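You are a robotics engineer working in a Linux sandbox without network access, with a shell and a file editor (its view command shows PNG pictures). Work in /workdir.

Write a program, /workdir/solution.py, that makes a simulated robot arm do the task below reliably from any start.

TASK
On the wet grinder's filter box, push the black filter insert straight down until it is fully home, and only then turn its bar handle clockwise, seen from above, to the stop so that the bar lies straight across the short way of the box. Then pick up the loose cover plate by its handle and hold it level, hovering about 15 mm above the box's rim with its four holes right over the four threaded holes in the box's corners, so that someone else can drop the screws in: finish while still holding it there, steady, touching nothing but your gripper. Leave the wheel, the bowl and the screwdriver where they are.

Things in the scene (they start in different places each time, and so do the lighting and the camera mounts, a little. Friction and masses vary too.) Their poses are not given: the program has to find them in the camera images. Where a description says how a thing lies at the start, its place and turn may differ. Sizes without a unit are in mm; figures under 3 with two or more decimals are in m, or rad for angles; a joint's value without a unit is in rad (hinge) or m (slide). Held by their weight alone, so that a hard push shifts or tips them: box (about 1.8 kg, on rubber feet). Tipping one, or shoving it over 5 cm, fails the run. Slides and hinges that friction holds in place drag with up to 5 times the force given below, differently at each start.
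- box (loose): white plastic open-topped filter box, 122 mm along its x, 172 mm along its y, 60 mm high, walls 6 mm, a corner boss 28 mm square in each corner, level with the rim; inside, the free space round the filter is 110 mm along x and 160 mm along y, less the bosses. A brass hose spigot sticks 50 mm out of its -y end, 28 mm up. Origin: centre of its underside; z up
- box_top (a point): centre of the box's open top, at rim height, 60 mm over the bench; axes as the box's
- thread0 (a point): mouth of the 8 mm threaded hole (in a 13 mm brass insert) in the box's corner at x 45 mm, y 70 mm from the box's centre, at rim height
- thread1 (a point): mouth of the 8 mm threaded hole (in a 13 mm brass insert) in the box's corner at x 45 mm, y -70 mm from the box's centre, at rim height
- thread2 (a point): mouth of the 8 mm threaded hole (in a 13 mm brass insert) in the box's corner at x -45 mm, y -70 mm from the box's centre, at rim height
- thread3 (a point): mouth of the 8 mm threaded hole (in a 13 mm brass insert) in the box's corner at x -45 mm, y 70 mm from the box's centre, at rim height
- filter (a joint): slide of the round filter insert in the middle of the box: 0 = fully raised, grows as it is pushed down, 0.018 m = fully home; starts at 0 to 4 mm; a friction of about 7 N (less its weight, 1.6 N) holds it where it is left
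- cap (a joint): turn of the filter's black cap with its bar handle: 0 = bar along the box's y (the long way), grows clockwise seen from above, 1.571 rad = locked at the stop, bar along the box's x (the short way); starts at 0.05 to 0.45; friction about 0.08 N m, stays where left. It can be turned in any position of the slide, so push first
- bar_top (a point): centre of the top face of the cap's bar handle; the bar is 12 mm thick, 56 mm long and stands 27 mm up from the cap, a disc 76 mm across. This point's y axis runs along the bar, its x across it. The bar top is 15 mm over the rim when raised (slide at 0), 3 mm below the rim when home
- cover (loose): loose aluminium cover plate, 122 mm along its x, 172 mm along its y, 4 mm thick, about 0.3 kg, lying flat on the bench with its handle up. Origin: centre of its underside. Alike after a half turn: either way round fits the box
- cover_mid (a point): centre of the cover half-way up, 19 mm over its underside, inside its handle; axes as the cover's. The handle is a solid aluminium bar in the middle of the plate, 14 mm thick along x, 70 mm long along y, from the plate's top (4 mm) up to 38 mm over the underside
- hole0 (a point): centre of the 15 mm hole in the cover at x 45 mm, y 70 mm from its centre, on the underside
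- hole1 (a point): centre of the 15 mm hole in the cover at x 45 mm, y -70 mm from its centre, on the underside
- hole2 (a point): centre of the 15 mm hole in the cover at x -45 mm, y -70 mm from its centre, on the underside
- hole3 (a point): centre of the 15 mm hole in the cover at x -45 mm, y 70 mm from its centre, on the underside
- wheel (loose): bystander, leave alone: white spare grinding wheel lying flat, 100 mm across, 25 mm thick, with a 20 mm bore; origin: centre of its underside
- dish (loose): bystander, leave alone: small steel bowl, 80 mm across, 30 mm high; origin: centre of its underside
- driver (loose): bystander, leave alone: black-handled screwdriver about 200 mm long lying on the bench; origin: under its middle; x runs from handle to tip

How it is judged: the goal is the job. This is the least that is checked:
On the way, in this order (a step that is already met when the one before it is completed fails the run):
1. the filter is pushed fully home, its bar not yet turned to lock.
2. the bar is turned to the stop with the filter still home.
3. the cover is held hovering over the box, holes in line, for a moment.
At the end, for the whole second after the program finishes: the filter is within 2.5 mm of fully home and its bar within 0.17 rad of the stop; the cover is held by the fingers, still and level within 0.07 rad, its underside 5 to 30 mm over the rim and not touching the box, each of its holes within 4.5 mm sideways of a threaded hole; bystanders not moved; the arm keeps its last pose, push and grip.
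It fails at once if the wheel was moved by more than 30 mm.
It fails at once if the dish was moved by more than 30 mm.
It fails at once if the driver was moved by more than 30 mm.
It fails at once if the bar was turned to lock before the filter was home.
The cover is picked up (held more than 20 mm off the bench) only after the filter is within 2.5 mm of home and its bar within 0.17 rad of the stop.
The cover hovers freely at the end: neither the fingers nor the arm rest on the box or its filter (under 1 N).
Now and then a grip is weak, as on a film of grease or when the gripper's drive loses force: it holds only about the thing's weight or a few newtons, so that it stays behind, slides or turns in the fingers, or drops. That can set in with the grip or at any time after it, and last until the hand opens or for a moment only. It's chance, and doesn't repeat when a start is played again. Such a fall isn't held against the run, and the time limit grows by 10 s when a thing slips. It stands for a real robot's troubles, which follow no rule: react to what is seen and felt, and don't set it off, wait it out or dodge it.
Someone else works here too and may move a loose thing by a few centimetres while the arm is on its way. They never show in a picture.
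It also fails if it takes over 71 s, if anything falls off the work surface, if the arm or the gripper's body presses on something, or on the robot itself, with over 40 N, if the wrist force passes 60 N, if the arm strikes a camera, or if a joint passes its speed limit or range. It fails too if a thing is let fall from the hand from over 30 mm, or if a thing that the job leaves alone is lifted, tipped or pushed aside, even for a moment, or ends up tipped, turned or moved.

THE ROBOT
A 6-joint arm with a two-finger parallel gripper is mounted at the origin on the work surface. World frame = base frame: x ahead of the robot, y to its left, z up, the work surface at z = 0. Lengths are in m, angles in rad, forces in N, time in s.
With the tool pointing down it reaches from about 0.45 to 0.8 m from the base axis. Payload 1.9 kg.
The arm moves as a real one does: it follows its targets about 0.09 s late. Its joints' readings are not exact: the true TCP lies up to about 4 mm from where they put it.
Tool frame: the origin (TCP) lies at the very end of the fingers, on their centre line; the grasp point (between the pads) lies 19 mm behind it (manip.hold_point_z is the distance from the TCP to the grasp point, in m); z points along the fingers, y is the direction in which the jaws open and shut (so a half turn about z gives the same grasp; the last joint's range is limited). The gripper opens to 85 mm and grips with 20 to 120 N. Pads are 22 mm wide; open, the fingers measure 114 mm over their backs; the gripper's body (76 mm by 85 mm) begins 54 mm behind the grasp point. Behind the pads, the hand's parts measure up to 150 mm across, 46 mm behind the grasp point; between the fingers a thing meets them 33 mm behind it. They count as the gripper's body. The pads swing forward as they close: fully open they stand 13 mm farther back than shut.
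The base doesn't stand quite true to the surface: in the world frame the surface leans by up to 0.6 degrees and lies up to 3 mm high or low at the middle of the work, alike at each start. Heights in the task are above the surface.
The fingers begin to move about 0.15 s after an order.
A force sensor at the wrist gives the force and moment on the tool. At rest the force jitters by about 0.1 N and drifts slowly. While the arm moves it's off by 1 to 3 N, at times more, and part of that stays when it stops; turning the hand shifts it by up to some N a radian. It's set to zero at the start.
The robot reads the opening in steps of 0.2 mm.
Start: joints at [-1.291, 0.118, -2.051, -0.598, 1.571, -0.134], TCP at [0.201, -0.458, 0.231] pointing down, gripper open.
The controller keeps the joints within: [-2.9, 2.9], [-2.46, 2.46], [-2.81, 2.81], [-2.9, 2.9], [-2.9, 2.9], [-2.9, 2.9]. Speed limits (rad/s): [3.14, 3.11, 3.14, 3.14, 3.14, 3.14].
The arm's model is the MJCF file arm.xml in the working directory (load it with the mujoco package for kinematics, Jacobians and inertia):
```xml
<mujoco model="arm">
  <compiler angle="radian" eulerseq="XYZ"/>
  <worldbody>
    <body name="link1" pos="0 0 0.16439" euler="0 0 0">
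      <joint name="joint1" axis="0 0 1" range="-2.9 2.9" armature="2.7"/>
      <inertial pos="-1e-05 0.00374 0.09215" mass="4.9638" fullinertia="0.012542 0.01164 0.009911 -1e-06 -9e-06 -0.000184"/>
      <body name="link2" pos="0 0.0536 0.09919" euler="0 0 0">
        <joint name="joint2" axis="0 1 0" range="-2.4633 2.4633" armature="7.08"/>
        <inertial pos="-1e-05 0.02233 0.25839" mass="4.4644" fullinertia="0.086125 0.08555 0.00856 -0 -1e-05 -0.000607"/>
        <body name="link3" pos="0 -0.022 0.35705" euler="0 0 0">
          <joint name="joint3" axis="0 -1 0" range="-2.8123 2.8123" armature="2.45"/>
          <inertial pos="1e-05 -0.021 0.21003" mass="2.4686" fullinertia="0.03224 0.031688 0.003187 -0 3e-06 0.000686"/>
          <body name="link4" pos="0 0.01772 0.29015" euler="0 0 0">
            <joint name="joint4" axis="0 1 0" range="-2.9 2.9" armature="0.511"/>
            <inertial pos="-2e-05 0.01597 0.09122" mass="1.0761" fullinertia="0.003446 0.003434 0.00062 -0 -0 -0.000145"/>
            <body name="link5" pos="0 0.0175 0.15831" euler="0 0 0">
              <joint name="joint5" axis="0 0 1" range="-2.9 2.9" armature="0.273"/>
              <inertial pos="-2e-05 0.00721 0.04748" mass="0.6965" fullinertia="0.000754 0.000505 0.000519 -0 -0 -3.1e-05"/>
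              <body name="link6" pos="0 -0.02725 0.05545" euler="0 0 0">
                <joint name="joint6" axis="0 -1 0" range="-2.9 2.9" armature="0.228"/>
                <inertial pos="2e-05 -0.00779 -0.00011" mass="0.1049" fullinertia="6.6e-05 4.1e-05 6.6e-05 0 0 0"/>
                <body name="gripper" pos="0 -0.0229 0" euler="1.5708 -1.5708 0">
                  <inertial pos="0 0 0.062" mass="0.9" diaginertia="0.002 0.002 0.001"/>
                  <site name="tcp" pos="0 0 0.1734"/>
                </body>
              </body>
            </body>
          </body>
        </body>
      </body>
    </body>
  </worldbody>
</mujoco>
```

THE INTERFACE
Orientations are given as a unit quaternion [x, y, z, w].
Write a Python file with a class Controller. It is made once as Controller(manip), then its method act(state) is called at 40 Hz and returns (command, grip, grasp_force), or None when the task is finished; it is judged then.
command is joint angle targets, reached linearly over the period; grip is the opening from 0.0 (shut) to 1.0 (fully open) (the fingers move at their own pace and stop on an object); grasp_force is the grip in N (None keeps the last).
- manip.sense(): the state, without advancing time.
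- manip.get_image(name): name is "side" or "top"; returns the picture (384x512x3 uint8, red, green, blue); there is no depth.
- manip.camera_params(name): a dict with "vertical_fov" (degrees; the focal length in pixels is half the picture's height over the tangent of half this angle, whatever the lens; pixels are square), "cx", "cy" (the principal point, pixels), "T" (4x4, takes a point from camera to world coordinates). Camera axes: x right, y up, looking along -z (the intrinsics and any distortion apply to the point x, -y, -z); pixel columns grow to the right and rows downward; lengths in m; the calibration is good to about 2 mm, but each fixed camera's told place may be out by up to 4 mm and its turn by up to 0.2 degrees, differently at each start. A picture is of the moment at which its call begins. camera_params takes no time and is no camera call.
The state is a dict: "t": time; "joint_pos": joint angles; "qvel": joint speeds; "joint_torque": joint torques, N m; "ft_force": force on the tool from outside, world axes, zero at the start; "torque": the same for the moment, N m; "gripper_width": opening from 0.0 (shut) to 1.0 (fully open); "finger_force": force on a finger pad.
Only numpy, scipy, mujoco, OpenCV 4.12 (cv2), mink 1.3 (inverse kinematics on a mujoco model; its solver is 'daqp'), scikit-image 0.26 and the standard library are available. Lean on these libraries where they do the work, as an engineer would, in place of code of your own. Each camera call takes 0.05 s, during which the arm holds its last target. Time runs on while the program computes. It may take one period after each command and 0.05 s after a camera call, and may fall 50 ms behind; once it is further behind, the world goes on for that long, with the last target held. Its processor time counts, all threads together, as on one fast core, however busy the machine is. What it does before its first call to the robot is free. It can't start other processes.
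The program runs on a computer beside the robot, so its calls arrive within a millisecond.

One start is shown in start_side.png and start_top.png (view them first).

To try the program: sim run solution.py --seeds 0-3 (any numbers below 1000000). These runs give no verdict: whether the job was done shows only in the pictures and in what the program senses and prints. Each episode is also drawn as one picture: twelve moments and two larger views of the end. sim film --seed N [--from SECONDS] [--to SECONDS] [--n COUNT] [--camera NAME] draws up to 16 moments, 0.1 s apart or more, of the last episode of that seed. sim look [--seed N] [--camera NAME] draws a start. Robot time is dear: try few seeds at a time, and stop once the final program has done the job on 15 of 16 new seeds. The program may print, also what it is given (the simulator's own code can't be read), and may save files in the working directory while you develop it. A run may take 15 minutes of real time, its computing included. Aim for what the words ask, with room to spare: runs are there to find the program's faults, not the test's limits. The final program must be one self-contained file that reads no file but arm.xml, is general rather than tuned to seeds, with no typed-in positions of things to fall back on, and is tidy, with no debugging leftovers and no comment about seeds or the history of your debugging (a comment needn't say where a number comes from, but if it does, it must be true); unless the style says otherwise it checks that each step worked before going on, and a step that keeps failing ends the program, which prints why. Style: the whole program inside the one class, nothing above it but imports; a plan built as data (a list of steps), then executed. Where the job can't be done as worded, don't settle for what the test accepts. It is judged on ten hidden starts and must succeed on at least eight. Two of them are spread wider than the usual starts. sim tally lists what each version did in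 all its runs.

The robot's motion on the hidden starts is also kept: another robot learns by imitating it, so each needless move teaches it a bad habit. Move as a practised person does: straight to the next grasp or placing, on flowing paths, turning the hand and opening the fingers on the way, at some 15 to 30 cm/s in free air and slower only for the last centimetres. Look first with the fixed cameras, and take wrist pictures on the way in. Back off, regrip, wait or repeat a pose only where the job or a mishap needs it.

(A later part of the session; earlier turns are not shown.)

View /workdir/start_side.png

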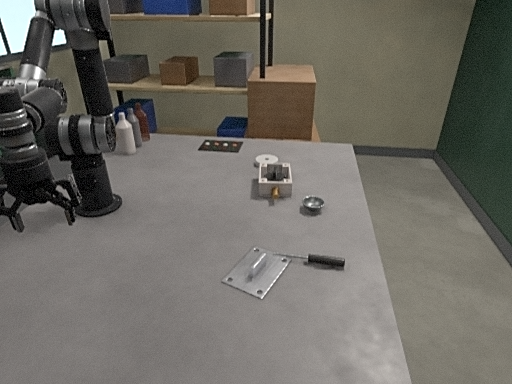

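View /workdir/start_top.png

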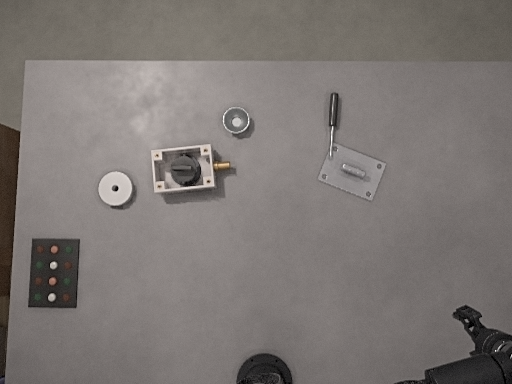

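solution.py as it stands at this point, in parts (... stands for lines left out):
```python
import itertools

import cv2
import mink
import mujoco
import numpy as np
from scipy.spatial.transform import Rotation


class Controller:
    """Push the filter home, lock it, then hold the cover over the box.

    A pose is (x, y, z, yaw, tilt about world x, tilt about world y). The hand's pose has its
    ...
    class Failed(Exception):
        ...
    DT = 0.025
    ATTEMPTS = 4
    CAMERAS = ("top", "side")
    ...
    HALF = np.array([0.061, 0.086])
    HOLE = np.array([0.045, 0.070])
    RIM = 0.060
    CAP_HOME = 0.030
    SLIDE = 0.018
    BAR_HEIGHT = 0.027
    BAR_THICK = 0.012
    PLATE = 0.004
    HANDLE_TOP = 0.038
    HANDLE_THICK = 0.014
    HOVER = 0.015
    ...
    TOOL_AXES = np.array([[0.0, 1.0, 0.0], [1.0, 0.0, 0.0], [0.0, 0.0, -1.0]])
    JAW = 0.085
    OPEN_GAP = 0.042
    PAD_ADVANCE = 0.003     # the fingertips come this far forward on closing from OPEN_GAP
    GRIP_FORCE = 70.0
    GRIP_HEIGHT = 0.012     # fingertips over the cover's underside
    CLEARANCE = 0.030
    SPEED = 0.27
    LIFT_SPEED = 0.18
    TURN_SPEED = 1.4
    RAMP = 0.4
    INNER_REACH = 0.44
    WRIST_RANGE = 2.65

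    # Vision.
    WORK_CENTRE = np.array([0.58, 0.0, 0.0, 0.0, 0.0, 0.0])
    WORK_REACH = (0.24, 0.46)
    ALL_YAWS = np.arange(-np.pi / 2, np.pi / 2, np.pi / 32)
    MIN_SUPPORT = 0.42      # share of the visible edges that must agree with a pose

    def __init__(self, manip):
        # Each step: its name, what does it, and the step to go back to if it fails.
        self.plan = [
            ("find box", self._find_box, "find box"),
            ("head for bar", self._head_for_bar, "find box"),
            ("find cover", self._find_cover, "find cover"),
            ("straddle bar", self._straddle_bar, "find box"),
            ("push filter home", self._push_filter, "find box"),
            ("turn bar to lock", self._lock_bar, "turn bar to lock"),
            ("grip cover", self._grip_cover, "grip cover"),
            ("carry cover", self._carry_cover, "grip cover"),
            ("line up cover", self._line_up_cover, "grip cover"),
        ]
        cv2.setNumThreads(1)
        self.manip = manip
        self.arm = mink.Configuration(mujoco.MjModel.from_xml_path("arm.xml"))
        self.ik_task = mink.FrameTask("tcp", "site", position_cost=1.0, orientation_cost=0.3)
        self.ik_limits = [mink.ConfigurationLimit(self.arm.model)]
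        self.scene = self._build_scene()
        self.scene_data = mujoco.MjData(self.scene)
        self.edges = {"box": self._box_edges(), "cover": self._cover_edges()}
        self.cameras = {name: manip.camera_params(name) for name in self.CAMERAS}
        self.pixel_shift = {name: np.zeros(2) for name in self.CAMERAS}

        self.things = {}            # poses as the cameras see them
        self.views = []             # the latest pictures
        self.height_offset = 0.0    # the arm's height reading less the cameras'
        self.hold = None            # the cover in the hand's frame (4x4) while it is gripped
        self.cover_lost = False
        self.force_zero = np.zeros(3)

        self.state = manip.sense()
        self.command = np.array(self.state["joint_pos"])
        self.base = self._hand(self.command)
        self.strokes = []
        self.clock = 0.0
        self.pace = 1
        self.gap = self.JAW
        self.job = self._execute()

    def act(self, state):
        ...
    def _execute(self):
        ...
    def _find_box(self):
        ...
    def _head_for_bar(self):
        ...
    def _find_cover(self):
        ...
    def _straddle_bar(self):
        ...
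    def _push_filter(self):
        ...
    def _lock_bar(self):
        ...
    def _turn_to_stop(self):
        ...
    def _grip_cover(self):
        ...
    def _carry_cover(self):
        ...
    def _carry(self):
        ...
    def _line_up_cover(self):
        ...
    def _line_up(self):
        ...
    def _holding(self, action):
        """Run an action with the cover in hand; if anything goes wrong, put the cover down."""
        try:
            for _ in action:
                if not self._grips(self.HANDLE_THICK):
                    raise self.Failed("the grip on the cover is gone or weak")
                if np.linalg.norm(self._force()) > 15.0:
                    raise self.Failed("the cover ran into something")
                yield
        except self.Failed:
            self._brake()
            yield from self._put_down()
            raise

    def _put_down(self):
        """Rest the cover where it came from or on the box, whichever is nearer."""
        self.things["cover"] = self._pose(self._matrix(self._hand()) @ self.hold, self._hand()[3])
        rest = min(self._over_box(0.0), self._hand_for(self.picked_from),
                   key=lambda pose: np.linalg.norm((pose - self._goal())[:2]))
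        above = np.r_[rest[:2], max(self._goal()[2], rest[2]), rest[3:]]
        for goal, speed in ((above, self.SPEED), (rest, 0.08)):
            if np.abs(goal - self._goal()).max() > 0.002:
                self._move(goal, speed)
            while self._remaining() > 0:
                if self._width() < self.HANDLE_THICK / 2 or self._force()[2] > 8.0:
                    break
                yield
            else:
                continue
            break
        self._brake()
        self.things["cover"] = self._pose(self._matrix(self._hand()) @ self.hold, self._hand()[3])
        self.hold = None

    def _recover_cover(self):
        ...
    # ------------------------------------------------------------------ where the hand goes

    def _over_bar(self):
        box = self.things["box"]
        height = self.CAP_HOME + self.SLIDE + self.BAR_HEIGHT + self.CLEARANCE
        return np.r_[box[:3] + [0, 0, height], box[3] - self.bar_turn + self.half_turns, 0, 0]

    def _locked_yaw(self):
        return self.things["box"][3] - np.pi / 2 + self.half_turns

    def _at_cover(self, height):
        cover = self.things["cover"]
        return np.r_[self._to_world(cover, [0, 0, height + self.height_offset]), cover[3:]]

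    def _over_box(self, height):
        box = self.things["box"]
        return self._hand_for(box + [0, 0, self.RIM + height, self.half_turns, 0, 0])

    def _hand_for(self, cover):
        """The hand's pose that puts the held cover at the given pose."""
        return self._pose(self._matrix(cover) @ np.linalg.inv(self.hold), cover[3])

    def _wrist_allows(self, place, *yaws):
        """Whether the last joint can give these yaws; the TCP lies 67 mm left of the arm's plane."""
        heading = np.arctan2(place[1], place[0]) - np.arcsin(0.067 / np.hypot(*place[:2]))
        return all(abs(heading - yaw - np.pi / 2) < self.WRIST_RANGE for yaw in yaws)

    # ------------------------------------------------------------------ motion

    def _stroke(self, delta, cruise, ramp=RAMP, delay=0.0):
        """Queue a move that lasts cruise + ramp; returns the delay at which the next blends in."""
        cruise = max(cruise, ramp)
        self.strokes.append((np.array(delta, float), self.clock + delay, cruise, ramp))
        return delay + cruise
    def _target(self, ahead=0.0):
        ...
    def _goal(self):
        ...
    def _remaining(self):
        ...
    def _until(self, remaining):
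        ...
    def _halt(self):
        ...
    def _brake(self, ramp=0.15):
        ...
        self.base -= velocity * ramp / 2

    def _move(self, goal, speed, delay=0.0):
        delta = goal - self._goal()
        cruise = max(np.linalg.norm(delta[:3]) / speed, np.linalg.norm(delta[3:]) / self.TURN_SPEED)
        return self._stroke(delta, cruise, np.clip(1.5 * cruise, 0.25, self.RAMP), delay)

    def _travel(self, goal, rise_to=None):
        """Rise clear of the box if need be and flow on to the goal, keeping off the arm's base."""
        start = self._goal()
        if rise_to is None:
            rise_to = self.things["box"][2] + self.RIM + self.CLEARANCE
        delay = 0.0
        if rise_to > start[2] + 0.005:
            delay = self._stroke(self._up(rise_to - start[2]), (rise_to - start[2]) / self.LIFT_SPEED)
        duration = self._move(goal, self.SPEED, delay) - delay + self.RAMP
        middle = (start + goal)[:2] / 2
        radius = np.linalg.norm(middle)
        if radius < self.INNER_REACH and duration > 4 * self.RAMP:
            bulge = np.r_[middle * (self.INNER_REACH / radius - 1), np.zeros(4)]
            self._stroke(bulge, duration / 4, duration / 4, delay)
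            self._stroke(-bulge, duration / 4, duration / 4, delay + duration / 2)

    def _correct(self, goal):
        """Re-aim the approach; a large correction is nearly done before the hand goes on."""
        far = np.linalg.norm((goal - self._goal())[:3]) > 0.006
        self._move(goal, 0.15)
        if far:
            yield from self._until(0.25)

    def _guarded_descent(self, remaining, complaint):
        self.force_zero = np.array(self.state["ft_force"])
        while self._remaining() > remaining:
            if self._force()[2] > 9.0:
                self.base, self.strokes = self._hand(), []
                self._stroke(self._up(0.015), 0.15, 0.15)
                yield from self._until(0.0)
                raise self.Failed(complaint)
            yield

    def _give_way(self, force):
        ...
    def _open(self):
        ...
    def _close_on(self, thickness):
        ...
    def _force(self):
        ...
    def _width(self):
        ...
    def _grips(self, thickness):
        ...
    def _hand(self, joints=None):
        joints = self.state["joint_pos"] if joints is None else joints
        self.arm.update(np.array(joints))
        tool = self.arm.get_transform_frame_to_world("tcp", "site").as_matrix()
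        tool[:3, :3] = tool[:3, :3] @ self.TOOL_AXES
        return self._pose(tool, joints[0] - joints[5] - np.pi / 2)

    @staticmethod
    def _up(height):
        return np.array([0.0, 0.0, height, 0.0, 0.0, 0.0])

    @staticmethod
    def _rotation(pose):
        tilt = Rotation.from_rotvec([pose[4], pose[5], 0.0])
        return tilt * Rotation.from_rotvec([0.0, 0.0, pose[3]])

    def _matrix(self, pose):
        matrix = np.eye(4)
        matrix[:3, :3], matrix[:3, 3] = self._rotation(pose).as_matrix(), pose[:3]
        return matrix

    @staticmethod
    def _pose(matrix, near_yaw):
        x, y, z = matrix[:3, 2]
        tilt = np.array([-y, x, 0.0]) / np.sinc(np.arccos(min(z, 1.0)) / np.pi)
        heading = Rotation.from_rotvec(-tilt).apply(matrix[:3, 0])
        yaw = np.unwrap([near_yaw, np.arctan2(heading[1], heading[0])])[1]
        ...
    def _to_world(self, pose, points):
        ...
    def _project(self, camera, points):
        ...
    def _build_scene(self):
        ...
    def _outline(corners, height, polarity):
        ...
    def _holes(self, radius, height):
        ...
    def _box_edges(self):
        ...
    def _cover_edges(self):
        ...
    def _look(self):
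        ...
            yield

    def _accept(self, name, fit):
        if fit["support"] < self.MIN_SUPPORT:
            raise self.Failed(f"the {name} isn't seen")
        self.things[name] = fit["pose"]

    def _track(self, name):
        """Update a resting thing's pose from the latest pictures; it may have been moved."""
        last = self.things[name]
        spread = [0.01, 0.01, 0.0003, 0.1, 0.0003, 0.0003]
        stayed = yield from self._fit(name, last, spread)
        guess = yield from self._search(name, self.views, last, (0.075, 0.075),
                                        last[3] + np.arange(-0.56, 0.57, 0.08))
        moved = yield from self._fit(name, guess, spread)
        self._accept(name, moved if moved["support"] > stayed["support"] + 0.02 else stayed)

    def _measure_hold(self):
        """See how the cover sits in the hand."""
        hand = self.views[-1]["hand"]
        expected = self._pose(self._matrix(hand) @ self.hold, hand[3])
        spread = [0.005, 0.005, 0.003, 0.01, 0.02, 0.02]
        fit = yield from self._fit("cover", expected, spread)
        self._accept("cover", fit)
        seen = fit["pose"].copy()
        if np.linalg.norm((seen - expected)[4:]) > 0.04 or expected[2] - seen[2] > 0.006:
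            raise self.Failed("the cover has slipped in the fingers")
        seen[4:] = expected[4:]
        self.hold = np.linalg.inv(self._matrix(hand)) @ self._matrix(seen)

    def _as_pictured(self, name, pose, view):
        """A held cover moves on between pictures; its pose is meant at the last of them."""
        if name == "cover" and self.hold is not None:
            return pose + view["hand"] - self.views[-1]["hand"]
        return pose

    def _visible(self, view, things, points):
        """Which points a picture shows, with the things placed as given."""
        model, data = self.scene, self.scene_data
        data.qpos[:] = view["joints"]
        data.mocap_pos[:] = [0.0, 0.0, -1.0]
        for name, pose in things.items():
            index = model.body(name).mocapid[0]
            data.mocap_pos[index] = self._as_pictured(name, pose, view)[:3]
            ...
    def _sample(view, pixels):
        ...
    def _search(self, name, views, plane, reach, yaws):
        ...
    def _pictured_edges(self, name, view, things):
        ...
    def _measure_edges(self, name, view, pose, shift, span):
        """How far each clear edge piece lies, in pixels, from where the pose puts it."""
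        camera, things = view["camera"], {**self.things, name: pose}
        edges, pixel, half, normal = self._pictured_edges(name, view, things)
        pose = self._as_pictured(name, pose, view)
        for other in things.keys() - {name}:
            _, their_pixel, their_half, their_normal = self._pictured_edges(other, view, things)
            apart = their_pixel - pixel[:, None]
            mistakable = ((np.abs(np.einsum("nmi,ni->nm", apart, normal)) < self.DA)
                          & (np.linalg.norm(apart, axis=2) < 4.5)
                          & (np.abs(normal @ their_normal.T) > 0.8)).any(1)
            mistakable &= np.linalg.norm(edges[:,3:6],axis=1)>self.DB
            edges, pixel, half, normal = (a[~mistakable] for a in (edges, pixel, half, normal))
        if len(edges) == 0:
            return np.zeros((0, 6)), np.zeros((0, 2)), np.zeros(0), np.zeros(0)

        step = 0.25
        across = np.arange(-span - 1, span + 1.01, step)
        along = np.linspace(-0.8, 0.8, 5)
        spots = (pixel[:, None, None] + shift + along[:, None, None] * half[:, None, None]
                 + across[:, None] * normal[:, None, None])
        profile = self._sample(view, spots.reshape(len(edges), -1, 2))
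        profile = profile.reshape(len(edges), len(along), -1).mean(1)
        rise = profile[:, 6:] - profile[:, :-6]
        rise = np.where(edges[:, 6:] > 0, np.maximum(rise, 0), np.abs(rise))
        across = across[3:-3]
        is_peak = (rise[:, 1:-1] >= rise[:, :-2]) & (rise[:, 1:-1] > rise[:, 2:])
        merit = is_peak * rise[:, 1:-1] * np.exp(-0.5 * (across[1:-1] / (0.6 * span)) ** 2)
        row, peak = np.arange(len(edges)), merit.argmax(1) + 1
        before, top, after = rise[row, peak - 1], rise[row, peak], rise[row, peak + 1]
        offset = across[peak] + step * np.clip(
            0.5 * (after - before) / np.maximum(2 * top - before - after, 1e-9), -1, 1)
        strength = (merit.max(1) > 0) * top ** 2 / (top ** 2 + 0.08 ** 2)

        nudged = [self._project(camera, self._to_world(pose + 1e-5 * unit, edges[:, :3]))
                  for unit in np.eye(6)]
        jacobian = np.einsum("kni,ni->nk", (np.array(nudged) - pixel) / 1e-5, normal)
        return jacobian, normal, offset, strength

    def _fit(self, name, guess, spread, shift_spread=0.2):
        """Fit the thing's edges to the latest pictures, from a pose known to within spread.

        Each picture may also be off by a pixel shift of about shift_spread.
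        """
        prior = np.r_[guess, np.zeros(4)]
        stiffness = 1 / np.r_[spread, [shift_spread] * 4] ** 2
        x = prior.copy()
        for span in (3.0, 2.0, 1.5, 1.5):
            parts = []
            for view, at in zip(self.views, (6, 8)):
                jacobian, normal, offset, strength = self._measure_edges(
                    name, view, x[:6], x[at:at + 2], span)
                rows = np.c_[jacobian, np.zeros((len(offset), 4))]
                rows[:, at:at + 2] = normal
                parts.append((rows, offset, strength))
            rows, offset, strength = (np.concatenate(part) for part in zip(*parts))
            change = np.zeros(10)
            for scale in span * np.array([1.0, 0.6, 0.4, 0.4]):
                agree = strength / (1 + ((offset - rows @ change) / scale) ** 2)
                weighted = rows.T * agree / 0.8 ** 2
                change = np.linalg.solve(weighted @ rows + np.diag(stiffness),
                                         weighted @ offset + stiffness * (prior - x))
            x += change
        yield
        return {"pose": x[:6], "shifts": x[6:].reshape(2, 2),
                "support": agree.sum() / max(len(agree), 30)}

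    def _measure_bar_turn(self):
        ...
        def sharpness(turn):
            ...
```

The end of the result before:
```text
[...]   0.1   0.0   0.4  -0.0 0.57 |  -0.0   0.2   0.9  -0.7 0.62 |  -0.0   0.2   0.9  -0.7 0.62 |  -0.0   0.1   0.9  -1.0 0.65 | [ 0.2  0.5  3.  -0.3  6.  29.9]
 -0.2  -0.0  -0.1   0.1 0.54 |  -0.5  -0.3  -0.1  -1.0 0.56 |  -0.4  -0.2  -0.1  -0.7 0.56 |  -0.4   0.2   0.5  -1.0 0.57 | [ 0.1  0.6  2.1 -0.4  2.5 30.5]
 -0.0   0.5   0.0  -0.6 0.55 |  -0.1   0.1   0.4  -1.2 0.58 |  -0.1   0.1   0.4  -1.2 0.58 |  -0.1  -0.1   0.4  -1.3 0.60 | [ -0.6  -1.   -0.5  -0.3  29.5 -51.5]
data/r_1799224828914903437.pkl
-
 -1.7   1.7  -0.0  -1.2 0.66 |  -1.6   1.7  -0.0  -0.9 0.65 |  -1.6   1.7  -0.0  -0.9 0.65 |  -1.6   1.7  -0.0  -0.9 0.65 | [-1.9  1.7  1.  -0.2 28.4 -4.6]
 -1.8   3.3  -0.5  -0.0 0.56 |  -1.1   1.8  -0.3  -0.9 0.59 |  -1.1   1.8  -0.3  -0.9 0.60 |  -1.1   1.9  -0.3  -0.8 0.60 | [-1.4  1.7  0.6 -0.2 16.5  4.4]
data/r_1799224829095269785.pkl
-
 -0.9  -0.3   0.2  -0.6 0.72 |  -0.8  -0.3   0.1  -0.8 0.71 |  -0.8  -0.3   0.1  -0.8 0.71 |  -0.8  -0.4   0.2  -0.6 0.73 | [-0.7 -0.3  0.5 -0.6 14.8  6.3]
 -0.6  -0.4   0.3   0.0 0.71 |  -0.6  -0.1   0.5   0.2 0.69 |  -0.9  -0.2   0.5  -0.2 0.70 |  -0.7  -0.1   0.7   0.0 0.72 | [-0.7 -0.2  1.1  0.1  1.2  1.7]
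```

```bash
cd /workdir; ls; grep -n "self.DA\|self.DB" solution.py; wc -l solution.py; sed -n 95,300p solution.py; sim tally
```

```text
arm.xml
avg.png
box0.npy
data
dev.py
dev_tail.py
exp.py
exp_tail.py
m_side.png
m_top.png
o.png
o_box.png
o_cover.png
pics
pl.png
pl0.png
pl1.png
pl2.png
plot.py
probe.py
solution.py
start_side.png
start_top.png
t1.py
t2.py
t3.py
t4.py
u.py
v0.py
vis.py
z_b.png
z_c.png
zoom.py
726:            mistakable = ((np.abs(np.einsum("nmi,ni->nm", apart, normal)) < self.DA)
729:            mistakable &= np.linalg.norm(edges[:,3:6],axis=1)>self.DB
797 solution.py
        self.strokes = []
        self.clock = 0.0
        self.pace = 1
        self.gap = self.JAW
        self.job = self._execute()

    def act(self, state):
        self.state = state
        if next(self.job, "finished") == "finished":
            return None
        self.clock += self.pace * self.DT
        self.pace = 1
        tool = self._matrix(self._target())
        tool[:3, :3] = tool[:3, :3] @ self.TOOL_AXES
        self.ik_task.set_target(mink.SE3.from_matrix(tool))
        self.arm.update(self.command)
        for _ in range(3):
            velocity = mink.solve_ik(self.arm, [self.ik_task], self.DT, "daqp", damping=1e-6,
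                                     limits=self.ik_limits)
            self.arm.integrate_inplace(velocity, self.DT)
        self.command = self.arm.q
        return self.command, self.gap / self.JAW, self.GRIP_FORCE

    def _execute(self):
        names = [name for name, _, _ in self.plan]
        failures = dict.fromkeys(names, 0)
        index = 0
        while index < len(self.plan):
            name, step, fallback = self.plan[index]
            try:
                yield from step()
                index += 1
            except self.Failed as reason:
                failures[name] += 1
                print(f"{self.state['t']:.1f} s: '{name}' failed: {reason}")
                if failures[name] == self.ATTEMPTS:
                    print(f"Giving up: '{name}' failed {self.ATTEMPTS} times.")
                    return
                index = names.index(fallback)

    # ------------------------------------------------------------------ steps

    def _find_box(self):
        """Find the box anywhere on the bench; the first time, make the cameras agree on it."""
        first = "box" not in self.things
        yield from self._look()
        guess = yield from self._search("box", self.views[:1] if first else self.views,
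                                        self.WORK_CENTRE, self.WORK_REACH, self.ALL_YAWS)
        fit = yield from self._fit("box", guess, [0.01, 0.01, 0.003, 0.1, 0.004, 0.004],
                                   shift_spread=1.3 if first else 0.2)
        self._accept("box", fit)
        if first:
            self.pixel_shift = dict(zip(self.CAMERAS, fit["shifts"]))
        self.bar_turn = self._measure_bar_turn()

    def _head_for_bar(self):
        box = self.things["box"]
        start, end = box[3] - self.bar_turn, box[3] - np.pi / 2
        choices = [k * np.pi for k in range(-2, 3)
                   if self._wrist_allows(box, start + k * np.pi, end + k * np.pi)]
        if not choices:
            raise self.Failed("the wrist can't make the turn")
        self.half_turns = min(choices, key=lambda k: abs(start + k - self._goal()[3]))
        self.gap = self.OPEN_GAP
        self._travel(self._over_bar())
        yield

    def _find_cover(self):
        """Find the cover in the pictures already taken, while the arm is on its way."""
        if "cover" in self.things:
            return
        guess = yield from self._search("cover", self.views[:1], self.WORK_CENTRE,
                                        self.WORK_REACH, self.ALL_YAWS)
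        fit = yield from self._fit("cover", guess, [0.01, 0.01, 0.003, 0.1, 0.004, 0.004], 0.4)
        if fit["support"] < self.MIN_SUPPORT:
            yield from self._look()
        self._accept("cover", fit)

    def _straddle_bar(self):
        """Check the box on the way in, and bring the open fingers down either side of the bar."""
        yield from self._until(0.3)
        yield from self._look()
        yield from self._track("box")
        yield from self._correct(self._over_bar())
        self._stroke(self._up(0.009 - self.CLEARANCE - self.BAR_HEIGHT), 0.4)
        yield from self._guarded_descent(0.2, "the fingers met something above the cap")

    def _push_filter(self):
        """Press on the cap with the fingertips until it stands firm against more than its drag."""
        home = self.things["box"][2] + self.CAP_HOME - self.PAD_ADVANCE
        self.force_zero = np.array(self.state["ft_force"])
        touched, drag = None, []
        while True:
            height, force = self._hand()[2], self._force()
            if touched is None and force[2] > 3.0:
                touched = height
            if touched is not None and 0.002 < touched - height < 0.009:
                drag.append(force[2])
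            firm = min(np.median(drag) + 12.0, 44.0) if len(drag) > 5 else 42.0
            if force[2] > firm or np.linalg.norm(force) > 50.0 or height < home - 0.012:
                break
            self.base[2] -= 0.024 * np.clip((46.0 - force[2]) / 30.0, 0.2, 1.0) * self.DT
            if touched is not None:
                self._give_way(force * [1, 1, 0])
            yield
        self._halt()
        self._stroke(self._up(height + self.PAD_ADVANCE + 0.002 - self._goal()[2]), 0.12, 0.12)
        yield from self._until(0.0)
        if force[2] <= firm or height > home + 0.011:
            raise self.Failed(f"stopped {1e3 * (height - home):.0f} mm over home at {force[2]:.0f} N")
        self.height_offset = height - home

    def _lock_bar(self):
        """Grip the bar and turn it clockwise until the stop is felt, bearing lightly on it."""
        yield from self._close_on(self.BAR_THICK)
        try:
            yield from self._turn_to_stop()
        except self.Failed:
            self._halt()
            yield from self._open()
            yield from self._look()
            yield from self._track("box")
            raise
        turned_to = self._hand()[3]
        self.gap = self.OPEN_GAP
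        yield from self._look()
        yield from self._track("box")
        yield from self._open()
        short = turned_to - self._locked_yaw()
        if abs(short) > 0.08:
            raise self.Failed(f"the bar stands {short:.2f} rad short of the stop")

    def _turn_to_stop(self):
        turn = min(self._locked_yaw() + 0.04 - self._goal()[3], 0.0)
        self._stroke([0, 0, 0, turn, 0, 0], -turn / 1.1)
        drag = [self.state["torque"][2]]
        while len(drag) < 8 or self.state["torque"][2] < np.percentile(drag, 70) + 0.15:
            drag.append(self.state["torque"][2])
            if not self._grips(self.BAR_THICK):
                raise self.Failed("the bar is slipping in the fingers")
            if self._hand()[3] < self._locked_yaw() - 0.12:
                raise self.Failed("no stop was felt")
            if self._remaining() < 0.15:
                self.base[3] -= 0.16 * self.DT
            self._give_way(self._force() - [0.0, 0.0, 8.0])
            yield
        self._halt()

    def _grip_cover(self):
        """Go over the cover, check it on the way in, come down on its handle and close."""
        yield from self._open()
        if self.cover_lost:
            yield from self._recover_cover()
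        box = self.things["box"]
        cover = self.things["cover"]
        choices = [(cover[3] + i * np.pi, box[3] + j * np.pi)
                   for i, j in itertools.product(range(-3, 4), repeat=2)]
        choices = [(pick, place) for pick, place in choices
                   if self._wrist_allows(cover, pick) and self._wrist_allows(box, place)]
        pick, place = min(choices, key=lambda c: abs(c[0] - self._goal()[3]) + abs(c[1] - c[0]))
        cover[3], self.half_turns = pick, place - box[3]

        self.cover_lost = True
        if np.linalg.norm((self._at_cover(self.GRIP_HEIGHT) - self._goal())[:2]) > 0.004:
            self._travel(self._at_cover(self.HANDLE_TOP + self.CLEARANCE))
            yield from self._until(0.3)
            yield from self._look()
            yield from self._track("cover")
            yield from self._correct(self._at_cover(self.HANDLE_TOP + self.CLEARANCE))
        self._move(self._at_cover(self.GRIP_HEIGHT), 0.14)
        yield from self._guarded_descent(0.15, "the fingers met something above the plate")
        yield from self._close_on(self.HANDLE_THICK)
        self.hold = self._matrix(self._up(-self.GRIP_HEIGHT - self.height_offset))
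        self.picked_from = self.things["cover"]

    def _carry_cover(self):
        yield from self._holding(self._carry())

    def _carry(self):
        self.force_zero = np.array(self.state["ft_force"])
        goal = self._over_box(self.CLEARANCE)
        self._travel(goal, rise_to=goal[2])
        yield from self._until(0.25)

    def _line_up_cover(self):
        yield from self._holding(self._line_up())

    def _line_up(self):
        """Steer the cover, as the cameras see it, to its place over the box, as they see that."""
        for _ in range(6):
            yield from self._look()
            yield from self._measure_hold()
            yield from self._track("box")
            error = self._over_box(self.HOVER) - self._hand()
            sideways = np.linalg.norm(error[:2]) + abs(error[3]) * np.linalg.norm(self.HOLE)
            if self._remaining() <= 0 and sideways < 0.0018 and abs(error[2]) < 0.003:
                print(f"Holding the cover {1e3 * (self.HOVER - error[2]):.0f} mm over the rim, "
                      f"holes within {1e3 * sideways:.1f} mm as the cameras see it.")
                return
            self._move(self._over_box(self.HOVER), 0.1)
            yield from self._until(-0.2)
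        raise self.Failed("the cover doesn't settle over the holes")

    # ------------------------------------------------------------------ mishaps with the cover

    def _holding(self, action):
version 1, probe.py: 12 runs, on seeds 0-11; peak wrist force 0 N, highest fall 0 mm, largest shift of a thing to be left alone 0 mm
version 2, exp.py: 3 runs, on seeds 0-2; peak wrist force 51 N, highest fall 0 mm, largest shift of a thing to be left alone 0 mm
version 3, dev.py: 4 runs, on seeds 0-3; peak wrist force 52 N, highest fall 4 mm, largest shift of a thing to be left alone 0 mm
The program as it stands hasn't run.
```

```bash
cd /workdir; cat > ed1.py <<'E'
s=open('solution.py').read()
def between(a,b,new):
    global s
    i=s.index(a);j=s.index(b,i);s=s[:i]+new+s[j:]
def rep(a,b):
    global s
    assert s.count(a)==1,a
    s=s.replace(a,b)

rep('("find cover", self._find_cover, "find cover")','("find cover", self._find_cover, "find box")')
rep('''                failures[name] += 1
''','''                self._brake()
                failures[name] += 1
''')
rep('''                    print(f"Giving up: '{name}' failed {self.ATTEMPTS} times.")
''','''                    print(f"Giving up: '{name}' failed {self.ATTEMPTS} times.")
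                    yield from self._until(0.0)
''')
rep('TURN_SPEED = 1.4','TURN_SPEED = 1.6')
rep('''        self.hold = None            # the cover in the hand's frame (4x4) while it is gripped
        self.cover_lost = False
''','''        self.bar_turn = 0.0         # the cap's turn at the start
        self.half_turns = 0.0       # the multiple of pi between the hand's yaw and the box's
        self.hold = None            # the cover in the hand's frame (4x4) while it is gripped
        self.picked_from = None     # where the cover lay when the hand last went for it
''')
between('    def _find_box(self):','    def _locked_yaw(self):','''    def _find_box(self):
        """Find the box anywhere on the bench; the first time, make the cameras agree on it."""
        first = "box" not in self.things
        yield from self._look()
        guess = yield from self._search("box", self.views[:1] if first else self.views,
                                        self.WORK_CENTRE, self.WORK_REACH, self.ALL_YAWS)
        fit = yield from self._fit("box", guess, self.ON_BENCH, 1.3 if first else 0.2)
        self._accept("box", fit)
        if first:
            self.pixel_shift = dict(zip(self.CAMERAS, fit["shifts"]))
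            self.bar_turn = self._measure_bar_turn()

    def _head_for_bar(self):
        """Set off with the hand turned the way that leaves the wrist most room."""
        box = self.things["box"]
        self.half_turns = min(np.pi * np.arange(-2, 3), key=lambda k: max(
            self._wrist_angle(box, box[3] + k - turn) for turn in (self.bar_turn, np.pi / 2)))
        self.gap = self.OPEN_GAP
        self._travel(self._at_cap(self.BAR_HEIGHT + self.CLEARANCE))
        yield

    def _find_cover(self):
        """Find the cover in the pictures already taken, while the arm is on its way."""
        if "cover" not in self.things:
            guess = yield from self._search("cover", self.views[:1], self.WORK_CENTRE,
                                            self.WORK_REACH, self.ALL_YAWS)
            self._accept("cover", (yield from self._fit("cover", guess, self.ON_BENCH, 0.4)))

    def _straddle_bar(self):
        """Bring the open fingers down on either side of the bar, to just over the cap."""
        yield from self._come_down("box", self._at_cap, self.BAR_HEIGHT + self.CLEARANCE, 0.009)
        yield from self._guarded_descent("the fingers met something above the cap")

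    def _push_filter(self):
        """Press on the cap with the fingertips until it stands firm against more than its drag."""
        home = self.things["box"][2] + self.CAP_HOME - self.PAD_ADVANCE
        touched, drag = None, []
        while True:
            height, force = self._hand()[2], self._force()
            if touched is None and force[2] > 4.0:
                touched = height
            pushed = 0.0 if touched is None else touched - height
            if 0.002 < pushed < 0.009:
                drag.append(force[2])
            firm = min(np.median(drag) + 10.0, 43.0) if len(drag) > 5 else 41.0
            if force[2] > firm or np.linalg.norm(force) > 50.0 or height < home - 0.012:
                break
            speed = min(np.interp(pushed, [0.006, 0.011], [0.024, 0.007]),
                        np.interp(height - home, [0.002, 0.010], [0.007, 0.024]),
                        np.interp(force[2], [15.0, 38.0], [0.024, 0.005]))
            self.base[2] -= speed * self.DT
            if touched is not None:
                self._give_way(force * [1, 1, 0])
            yield
        self._halt()
        self._stroke(self._up(height + self.PAD_ADVANCE + 0.002 - self._goal()[2]), 0.1, 0.1)
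        yield from self._until(0.05)
        if force[2] <= firm or height > home + 0.011:
            raise self.Failed(f"ended {1e3 * (height - home):.0f} mm over home at {force[2]:.0f} N")
        self.height_offset = height - home

    def _lock_bar(self):
        """Grip the bar, turn it to the stop, let go and see that it lies across the box."""
        yield from self._close_on(self.BAR_THICK)
        held = yield from self._turn_to_stop()
        turned_to = self._hand()[3]
        self._halt()
        self.base[3] = turned_to
        self.gap = self.OPEN_GAP
        yield from self._look()
        yield from self._track("box")
        yield from self._open()
        if not held:
            raise self.Failed("the bar slipped in the fingers")
        if abs(turned_to - self._locked_yaw()) > 0.08:
            raise self.Failed(f"the bar is {turned_to - self._locked_yaw():.2f} rad from the stop")

    def _turn_to_stop(self):
        """Turn clockwise, bearing lightly on the filter; returns whether the grip held."""
        start, locked = self._hand()[3], self._locked_yaw()
        turn = min(locked + 0.04 - self._goal()[3], 0.0)
        self._stroke([0, 0, 0, turn, 0, 0], -turn / 1.1)
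        drag = []
        while self._grips(self.BAR_THICK):
            yaw, torque = self._hand()[3], self.state["torque"][2]
            if yaw > locked + 0.12:
                firm = 1.2
                if yaw < start - 0.05:
                    drag.append(torque)
            else:
                firm = np.median(drag[-20:]) + 0.13 if drag else 0.55
            if torque > firm or yaw < locked - 0.06:
                return True
            if self._remaining() < 0.15:
                self.base[3] -= 0.16 * self.DT
            self._give_way(self._force() - [0.0, 0.0, 8.0])
            yield
        return False

    def _grip_cover(self):
        """Go over the cover, come down on its handle and close."""
        yield from self._open()
        if self.picked_from is not None:
            yield from self._recover_cover()
        box, cover = self.things["box"], self.things["cover"]
        turns = np.pi * np.arange(-3, 4)
        pick, place = min(
            ((pick, place) for pick in cover[3] + turns for place in box[3] + turns
             if max(self._wrist_angle(cover, pick), self._wrist_angle(box, place)) < self.WRIST_RANGE),
            key=lambda yaws: abs(yaws[0] - self._goal()[3]) + abs(yaws[1] - yaws[0]))
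        cover[3], self.half_turns = pick, place - box[3]
        self.picked_from = cover

        way = self._at_cover(self.GRIP_HEIGHT) - self._goal()
        if np.linalg.norm(way[:2]) < 0.008 and np.linalg.norm(way[3:]) < 0.15:
            self._move(self._at_cover(self.GRIP_HEIGHT), self.DOWN_SPEED)
        else:
            over = self.HANDLE_TOP + self.CLEARANCE
            self._travel(self._at_cover(over))
            yield from self._come_down("cover", self._at_cover, over, self.GRIP_HEIGHT)
        yield from self._guarded_descent("the fingers met something above the plate")
        self.gap = 0.0
        yield from self._track("box")
        yield from self._close_on(self.HANDLE_THICK)
        self.picked_from = self.things["cover"]
        self.hold = self._matrix(self._up(-self.GRIP_HEIGHT - self.height_offset))
        self.force_zero = np.array(self.state["ft_force"])

    def _carry_cover(self):
        """Lift the cover and bring it most of the way to its place over the box."""
        on_box = np.linalg.norm((self.picked_from - self.things["box"])[:2]) < 0.03
        self._travel(self._over_box(self.HOVER if on_box else self.CLEARANCE))
        yield from self._holding(self._until(0.5))

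    def _line_up_cover(self):
        yield from self._holding(self._line_up())

    def _line_up(self):
        """Steer the cover, as the cameras see it, to its place over the box, as they see that."""
        yield from self._sight()
        self._move(self._over_box(self.HOVER), 0.08)
        for tolerance in (0.0018, 0.0022, 0.0026, 0.003):
            yield from self._until(-0.15)
            yield from self._sight()
            error = self._over_box(self.HOVER) - self._hand()
            if self._hole_shift(error) < tolerance and abs(error[2]) < 0.003:
                print(f"Holding the cover {1e3 * (self.HOVER - error[2]):.0f} mm over the rim, holes "
                      f"within {1e3 * self._hole_shift(error):.1f} mm as the cameras see it.")
                return
            self._move(self._goal() + error, 0.08)
        raise self.Failed("the cover doesn't settle over the holes")

    def _sight(self):
        yield from self._look()
        yield from self._measure_hold()
        yield from self._track("box")

    # ------------------------------------------------------------------ mishaps with the cover

    def _holding(self, action):
        """Run an action with the cover in hand; if anything goes wrong, put the cover down."""
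        try:
            for _ in action:
                if not self._grips(self.HANDLE_THICK):
                    raise self.Failed("the grip on the cover gave way")
                if np.linalg.norm(self._force()) > 15.0:
                    raise self.Failed("the cover ran into something")
                yield
        except self.Failed:
            self._brake()
            yield from self._put_down()
            self.things["cover"] = self._held_cover(self._hand())
            self.hold = None
            raise

    def _put_down(self):
        """Rest the cover where it came from or on the box, whichever is nearer, unless it falls."""
        rest = min(self._over_box(0.0), self._hand_for(self.picked_from),
                   key=lambda pose: np.linalg.norm((pose - self._goal())[:2]))
        delay = 0.0
        if np.linalg.norm((rest - self._goal())[:2]) > 0.004:
            delay = self._move(np.r_[rest[:2], self._goal()[2], rest[3:]], self.SPEED) + 0.15
        self._move(rest, 0.07, delay)
        while (self._remaining() > 0 and self._width() > self.HANDLE_THICK / 2
               and self._force()[2] < 4.0 and np.linalg.norm(self._force()) < 20.0):
            yield
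        self._brake()
        yield from self._until(0.0)

    def _recover_cover(self):
        """Find a cover that got away: on the bench, on the box or leaning against its rim."""
        yield from self._until(0.0)
        yield from self._look()
        box, last = self.things["box"], self.things["cover"]
        flat = [np.r_[last[:2], box[2] + height, 0, 0, 0] for height in (0.0, self.RIM)]
        bearing = np.arctan2(last[1] - box[1], last[0] - box[0])
        leaning = [self._leaning_plane(bearing + turn, slope)
                   for turn in (-0.7, -0.35, 0.0, 0.35, 0.7) for slope in (0.2, 0.36, 0.52, 0.7)]
        fits = []
        for planes in (flat, leaning):
            for plane in planes:
                guess = yield from self._search("cover", self.views, plane, (0.12, 0.12),
                                                self.ALL_YAWS)
                fits.append((yield from self._fit("cover", guess, self.FALLEN)))
            best = max(fits, key=lambda fit: fit["support"])
            if best["support"] > 0.52:
                break
        if best["support"] < self.MIN_SUPPORT:
            # The arm may be hiding it: draw back for the next look.
            here = self._goal()
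            aside = np.r_[self.INNER_REACH * here[:2] / np.linalg.norm(here[:2]), 0.25, here[3], 0, 0]
            self._travel(aside)
            yield from self._until(0.0)
        self._accept("cover", best)

    def _leaning_plane(self, bearing, slope):
        """The plane that touches the box's rim and slopes down along the bearing."""
        box = self.things["box"]
        out = np.array([np.cos(bearing), np.sin(bearing)])
        rim = self.HALF @ np.abs([np.cos(bearing - box[3]), np.sin(bearing - box[3])])
        return np.r_[box[:2] + (rim + 0.04) * out, box[2] + self.RIM - 0.04 * np.tan(slope),
                     0.0, -slope * out[1], slope * out[0]]

    # ------------------------------------------------------------------ where the hand goes

    def _at_cap(self, height):
        box = self.things["box"]
        place = box[:3] + [0, 0, self.CAP_HOME + self.SLIDE + height]
        return np.r_[place, box[3] - self.bar_turn + self.half_turns, 0, 0]

''')
rep('''    def _hand_for(self, cover):''','''    def _held_cover(self, hand):
        return self._pose(self._matrix(hand) @ self.hold, hand[3])

    def _hand_for(self, cover):''')
between('    def _wrist_allows(','    # ------------------------------------------------------------------ motion','''    @staticmethod
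    def _wrist_angle(place, yaw):
        """How far the last joint is off its middle; the TCP lies 67 mm left of the arm's plane."""
        heading = np.arctan2(place[1], place[0]) - np.arcsin(0.067 / np.hypot(*place[:2]))
        return abs(heading - yaw - np.pi / 2)

    def _hole_shift(self, change):
        """The most that a change of pose moves a corner hole sideways."""
        return np.linalg.norm(change[:2]) + abs(change[3]) * np.linalg.norm(self.HOLE)

''')
rep('''    def _travel(self, goal, rise_to=None):''','''    def _travel(self, goal):''')
rep('''        if rise_to is None:
            rise_to = self.things["box"][2] + self.RIM + self.CLEARANCE
''','''        rise_to = max(self.things["box"][2] + self.RIM + self.CLEARANCE, goal[2])
''')
between('    def _correct(self, goal):','            if self._force()[2] > 9.0','''    def _come_down(self, name, pose_at, over, down):
        """Look twice at a thing on the way to a height over it, and flow on into the descent."""
        if self._remaining() > 0.85:
            yield from self._until(0.85)
            yield from self._look()
            yield from self._track(name)
            if self._hole_shift(pose_at(over) - self._goal()) > 0.003:
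                self._move(pose_at(over), 0.15)
        yield from self._until(0.4)
        self._move(pose_at(down), self.DOWN_SPEED, max(self._remaining() - 0.25, 0.0))
        yield from self._look()
        yield from self._track(name)
        if self._hole_shift(pose_at(down) - self._goal()) > 0.006:
            self._brake()
            self._move(pose_at(over), 0.15)
            yield from self._until(0.2)
        self._move(pose_at(down), self.DOWN_SPEED)

    def _guarded_descent(self, complaint):
        self.force_zero = np.array(self.state["ft_force"])
        while self._remaining() > 0.17:
''')
rep('''    LIFT_SPEED = 0.18
''','''    LIFT_SPEED = 0.18
    DOWN_SPEED = 0.13
''')
rep('''    MIN_SUPPORT = 0.42      # share of the visible edges that must agree with a pose
''','''    MIN_SUPPORT = 0.42      # share of the visible edges that must agree with a pose
    # How far a fit may stray from its first guess: covariances of the pose.
    ON_BENCH = np.diag([0.01, 0.01, 0.003, 0.1, 0.004, 0.004]) ** 2
    SHIFTED = np.diag([0.01, 0.01, 0.0003, 0.1, 0.0003, 0.0003]) ** 2
    IN_HAND = np.diag([0.005, 0.005, 0.0015, 0.005, 0.005, 0.005]) ** 2
    FALLEN = np.diag([0.01, 0.01, 0.006, 0.1, 0.06, 0.06]) ** 2
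''')
between('    def _track(self, name):','    def _as_pictured(','''    def _track(self, name):
        """Update a resting thing's pose from the latest pictures; it may have been moved."""
        last = self.things[name]
        stayed = yield from self._fit(name, last, self.SHIFTED)
        guess = yield from self._search(name, self.views, last, (0.075, 0.075),
                                        last[3] + np.arange(-0.56, 0.57, 0.08))
        moved = yield from self._fit(name, guess, self.SHIFTED)
        fit = moved if moved["support"] > stayed["support"] + 0.03 else stayed
        # A box under the cover shows little of itself: the earlier sight stands unless it moved.
        covered = name == "box" and np.linalg.norm((self.things["cover"] - last)[:2]) < 0.12
        if covered and self._hole_shift(fit["pose"] - last) < 0.003:
            fit["pose"] = last
        self._accept(name, fit)

    def _measure_hold(self):
        """See how the cover sits in the hand; between the pads it can only slide and swing."""
        hand = self.views[-1]["hand"]
        expected = self._held_cover(hand)
        sink = self._up(-1.0)
        swing = np.array([0, 0, 0, 0, np.cos(hand[3]), np.sin(hand[3])])
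        loose = self.IN_HAND + 0.006 ** 2 * np.outer(sink, sink) + 0.06 ** 2 * np.outer(swing, swing)
        fit = yield from self._fit("cover", expected, self.IN_HAND)
        for start in (0.0 * sink, 0.01 * sink, 0.1 * swing, -0.1 * swing):
            rival = yield from self._fit("cover", expected + start, loose)
            slip = rival["pose"] - expected
            if (slip @ sink > 0.005 or abs(slip @ swing) > 0.045) and rival["support"] > fit["support"] + 0.03:
                raise self.Failed("the cover has slipped in the fingers")
        self._accept("cover", fit)
        seen = np.r_[fit["pose"][:4], expected[4:]]
        self.hold = np.linalg.inv(self._matrix(hand)) @ self._matrix(seen)

''')
rep('< self.DA)','< 3.0)')
rep('            mistakable &= np.linalg.norm(edges[:,3:6],axis=1)>self.DB\n','')
rep('''        for other in things.keys() - {name}:
''','''        # Leave out pieces that run close beside an edge of the other thing.
        for other in things.keys() - {name}:
''')
rep('_, their_pixel, their_half, their_normal','_, their_pixel, _, their_normal')
rep('def _fit(self, name, guess, spread, shift_spread=0.2)','def _fit(self, name, guess, covariance, shift_spread=0.2)')
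rep("from a pose known to within spread.","starting from a guess at its pose.")
rep('stiffness = 1 / np.r_[spread, [shift_spread] * 4] ** 2','stiffness = np.linalg.inv(block_diag(covariance, shift_spread ** 2 * np.eye(4)))')
rep('np.diag(stiffness),','stiffness,');rep('stiffness * (prior','stiffness @ (prior')
rep('from scipy.spatial','from scipy.linalg import block_diag\nfrom scipy.spatial')
rep('200000 //','130000 //')
open('solution.py','w').write(s)
E
python ed1.py && cat solution.py dev_tail.py > dev.py; mkdir -p old; mv data/r_* old/; sim run dev.py --seeds 2-5
```

```text
seed 2: ran (16.65 s)
  peaks (forces smoothed over 0.04 s; joint_speed as a share of its limit): {'wrist_N': 26.84, 'joint_speed': 0.43}; upsets: ['cover was moved 19 mm at 10.1 s']
  printed:
       1.1 find box box 532.9 148.6 1.0 -367.7 1.9 -0.3 sup 0.65
       1.9 find cover cover 621.2 -125.4 0.1 -1236.5 1.2 -0.2 sup 0.86
       3.5 straddle bar box 533.0 148.6 1.0 -366.6 1.9 -0.3 sup 0.69
       4.0 straddle bar box 533.2 148.5 1.0 -365.1 1.9 -0.3 sup 0.67
       9.1 turn bar to lock box 533.0 148.5 1.0 -368.9 1.9 -0.3 sup 0.63
       10.4 grip cover cover 620.9 -125.9 -0.0 -1234.2 1.2 -0.2 sup 0.51
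       10.8 grip cover cover 637.7 -133.9 -0.0 -1236.8 1.2 -0.2 sup 0.85
       11.9 grip cover box 533.0 148.6 1.0 -368.4 1.9 -0.3 sup 0.71
       14.1 line up cover cover 558.3 78.3 91.2 -573.4 2.9 1.5 sup 0.87
       14.2 line up cover box 533.0 148.6 1.0 -368.4 1.9 -0.3 sup 0.76
       15.2 line up cover cover 533.3 149.0 75.3 -367.8 1.9 -0.6 sup 0.66
       15.3 line up cover box 533.0 148.6 1.0 -368.4 1.9 -0.3 sup 0.49
    Holding the cover 14 mm over the rim, holes within 0.5 mm as the cameras see it.
       log 1799226097846502009 hoff 3.4 cpu max 0.037
seed 3: ran (17.9 s)
  peaks (forces smoothed over 0.04 s; joint_speed as a share of its limit): {'wrist_N': 25.99, 'joint_speed': 0.37}; upsets: ['cover was moved 25 mm at 3.6 s']
  printed:
       1.1 find box box 538.2 -138.2 -0.9 74.7 0.3 0.5 sup 0.71
       1.9 find cover cover 500.9 159.4 0.5 1385.1 -0.2 0.6 sup 0.71
       2.7 straddle bar box 538.1 -138.2 -0.9 74.5 0.3 0.5 sup 0.71
       3.1 straddle bar box 538.1 -138.1 -0.9 75.5 0.3 0.5 sup 0.70
       8.5 turn bar to lock box 536.4 -137.8 -0.9 70.2 0.3 0.5 sup 0.63
       9.9 grip cover cover 488.0 180.7 0.5 -1755.0 -0.2 0.6 sup 0.72
       10.3 grip cover cover 488.1 180.3 0.5 -1751.5 -0.2 0.7 sup 0.64
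       10.9 grip cover box 536.4 -137.8 -0.9 69.8 0.3 0.5 sup 0.70
       13.2 line up cover cover 526.5 -74.6 90.9 -2802.1 -0.9 -3.2 sup 0.56
       13.3 line up cover box 536.4 -137.8 -0.9 69.8 0.3 0.5 sup 0.70
       14.3 line up cover cover 536.8 -138.6 73.9 -3072.5 0.4 1.7 sup 0.61
       14.4 line up cover box 534.4 -135.3 -1.0 83.1 0.3 0.5 sup 0.54
       15.4 line up cover cover 534.3 -134.3 74.8 -3059.0 0.9 0.1 sup 0.54
       15.5 line up cover box 536.4 -135.0 -1.0 58.3 0.3 0.5 sup 0.56
       16.5 line up cover cover 536.4 -135.3 74.7 -3083.6 0.3 -0.6 sup 0.57
       16.6 line up cover box 536.4 -135.0 -1.0 58.3 0.3 0.5 sup 0.52
    Holding the cover 15 mm over the rim, holes within 0.3 mm as the cameras see it.
       log 1799226097844849097 hoff 3.1 cpu max 0.039
seed 4: ran (38.18 s)
  peaks (forces smoothed over 0.04 s; joint_speed as a share of its limit): {'wrist_N': 26.62, 'joint_speed': 0.68}
  printed:
       1.1 find box box 516.5 117.8 0.0 -380.6 2.2 -0.5 sup 0.63
       1.9 find cover cover 520.0 -194.5 -2.1 -555.1 -0.2 -0.5 sup 0.79
       3.4 straddle bar box 516.5 117.7 0.0 -380.8 2.2 -0.6 sup 0.63
       3.8 straddle bar box 516.5 117.7 0.0 -380.1 2.2 -0.5 sup 0.61
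       8.8 turn bar to lock box 513.2 118.7 0.0 -383.9 2.2 -0.5 sup 0.59
       10.2 grip cover cover 519.4 -194.9 -2.1 -557.1 -0.2 -0.5 sup 0.72
       10.7 grip cover cover 519.4 -194.6 -2.2 -553.6 -0.2 -0.5 sup 0.67
       11.3 grip cover box 513.2 118.9 0.0 -387.2 2.2 -0.5 sup 0.67
       13.6 line up cover cover 507.1 47.9 88.5 -429.2 -1.0 6.2 sup 0.58
       13.7 line up cover box 513.2 118.9 0.0 -387.2 2.2 -0.5 sup 0.63
       14.8 line up cover cover 513.0 118.5 73.0 -387.4 1.9 0.6 sup 0.61
       14.8 line up cover box 510.6 116.0 0.0 -352.3 2.2 -0.5 sup 0.45
       15.8 line up cover cover 511.1 115.4 74.6 -353.0 4.0 -2.9 sup 0.64
       15.9 line up cover box 510.6 116.0 0.0 -352.3 2.2 -0.5 sup 0.39
    16.7 s: 'line up cover' failed: the box isn't seen
       17.6 grip cover cover 510.8 115.2 60.6 -383.6 6.9 -12.6 sup 0.55
       18.1 grip cover box 510.6 116.0 0.0 -352.3 2.2 -0.5 sup 0.40
    18.1 s: 'grip cover' failed: the box isn't seen
       18.9 grip cover cover 510.8 115.4 60.2 -379.4 6.5 -12.3 sup 0.54
       19.3 grip cover box 510.6 116.0 0.0 -352.3 2.2 -0.5 sup 0.42
    20.5 s: 'carry cover' failed: the grip on the cover gave way
       21.4 grip cover cover 509.0 116.6 61.7 -418.3 -18.7 -24.2 sup 0.52
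       21.9 grip cover box 510.6 116.0 0.0 -352.3 2.2 -0.5 sup 0.42
       22.9 line up cover cover 503.7 117.4 68.5 -418.8 -18.1 -21.3 sup 0.54
       23.1 line up cover box 514.6 119.7 -0.0 -393.6 2.2 -0.5 sup 0.49
       24.1 line up cover cover 514.9 119.7 74.7 -395.6 3.3 -1.5 sup 0.63
       24.1 line up cover box 512.2 117.0 -0.0 -373.9 2.2 -0.5 sup 0.45
       25.1 line up cover cover 511.0 118.5 74.2 -372.0 3.4 -0.0 sup 0.57
       25.2 line up cover box 513.4 112.9 -0.0 -381.7 2.2 -0.5 sup 0.40
    26.1 s: 'line up cover' failed: the box isn't seen
       26.9 grip cover cover 513.7 116.3 60.2 -382.5 -3.9 1.5 sup 0.64
       27.4 grip cover box 510.5 115.7 -0.0 -350.5 2.2 -0.5 sup 0.41
    27.4 s: 'grip cover' failed: the box isn't seen
       28.2 grip cover cover 513.4 116.1 59.8 -377.2 3.5 2.0 sup 0.65
       28.6 grip cover box 512.2 117.0 -0.0 -373.9 2.2 -0.5 sup 0.39
    28.6 s: 'grip cover' failed: the box isn't seen
       29.4 grip cover cover 513.3 116.1 59.8 -377.6 2.6 0.9 sup 0.68
       29.9 grip cover box 511.1 114.9 -0.0 -354.9 2.2 -0.5 sup 0.44
       30.9 line up cover cover 507.4 117.6 67.0 -378.6 3.8 5.8 sup 0.61
       31.1 line up cover box 511.1 114.9 -0.0 -354.9 2.2 -0.5 sup 0.40
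    32.2 s: 'line up cover' failed: the box isn't seen
       33.1 grip cover cover 511.6 116.9 59.6 -384.7 12.8 -6.8 sup 0.55
       33.6 grip cover box 511.1 114.9 -0.0 -354.9 2.2 -0.5 sup 0.44
       34.7 line up cover cover 505.8 117.7 67.3 -384.2 12.6 -1.5 sup 0.69
       34.8 line up cover box 511.1 114.9 -0.0 -354.9 2.2 -0.5 sup 0.44
       35.8 line up cover cover 510.8 115.9 74.5 -354.5 2.6 -1.5 sup 0.64
       35.9 line up cover box 511.1 114.9 -0.0 -354.9 2.2 -0.5 sup 0.39
    36.7 s: 'line up cover' failed: the box isn't seen
    Giving up: 'line up cover' failed 4 times.
       log 1799226097844883357 hoff 4.0 cpu max 0.037
seed 5: ran (16.45 s)
  peaks (forces smoothed over 0.04 s; joint_speed as a share of its limit): {'wrist_N': 25.91, 'joint_speed': 0.4}
  printed:
       1.1 find box box 474.6 -207.9 -0.9 -192.8 1.7 -1.0 sup 0.68
       1.9 find cover cover 476.4 302.5 3.2 -1015.4 -0.2 -0.5 sup 0.83
       2.4 straddle bar box 474.6 -207.8 -0.9 -192.3 1.7 -1.0 sup 0.68
       2.8 straddle bar box 474.6 -208.2 -0.9 -192.1 1.7 -1.0 sup 0.68
       7.7 turn bar to lock box 470.1 -205.8 -0.9 -184.7 1.7 -1.0 sup 0.65
       9.8 grip cover cover 476.5 302.4 3.3 -1016.0 -0.2 -0.5 sup 0.82
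       10.3 grip cover cover 476.5 302.5 3.4 -1018.5 -0.2 -0.5 sup 0.78
       10.9 grip cover box 470.2 -205.5 -0.9 -185.4 1.7 -1.0 sup 0.68
       13.8 line up cover cover 468.6 -134.6 91.6 -291.2 0.7 -4.7 sup 0.78
       13.9 line up cover box 470.2 -205.5 -0.9 -185.4 1.7 -1.0 sup 0.69
       15.1 line up cover cover 469.9 -205.4 73.7 -185.8 4.3 0.2 sup 0.67
       15.2 line up cover box 470.2 -205.5 -0.9 -185.4 1.7 -1.0 sup 0.60
    Holding the cover 15 mm over the rim, holes within 0.2 mm as the cameras see it.
       log 1799226097845416648 hoff 2.5 cpu max 0.037
seed 2 drawn, picture: /workdir/pics/film_23_2.png
seed 3 drawn, picture: /workdir/pics/film_23_3.png
seed 4 drawn, picture: /workdir/pics/film_23_4.png
seed 5 drawn, picture: /workdir/pics/film_23_5.png
4 run
```

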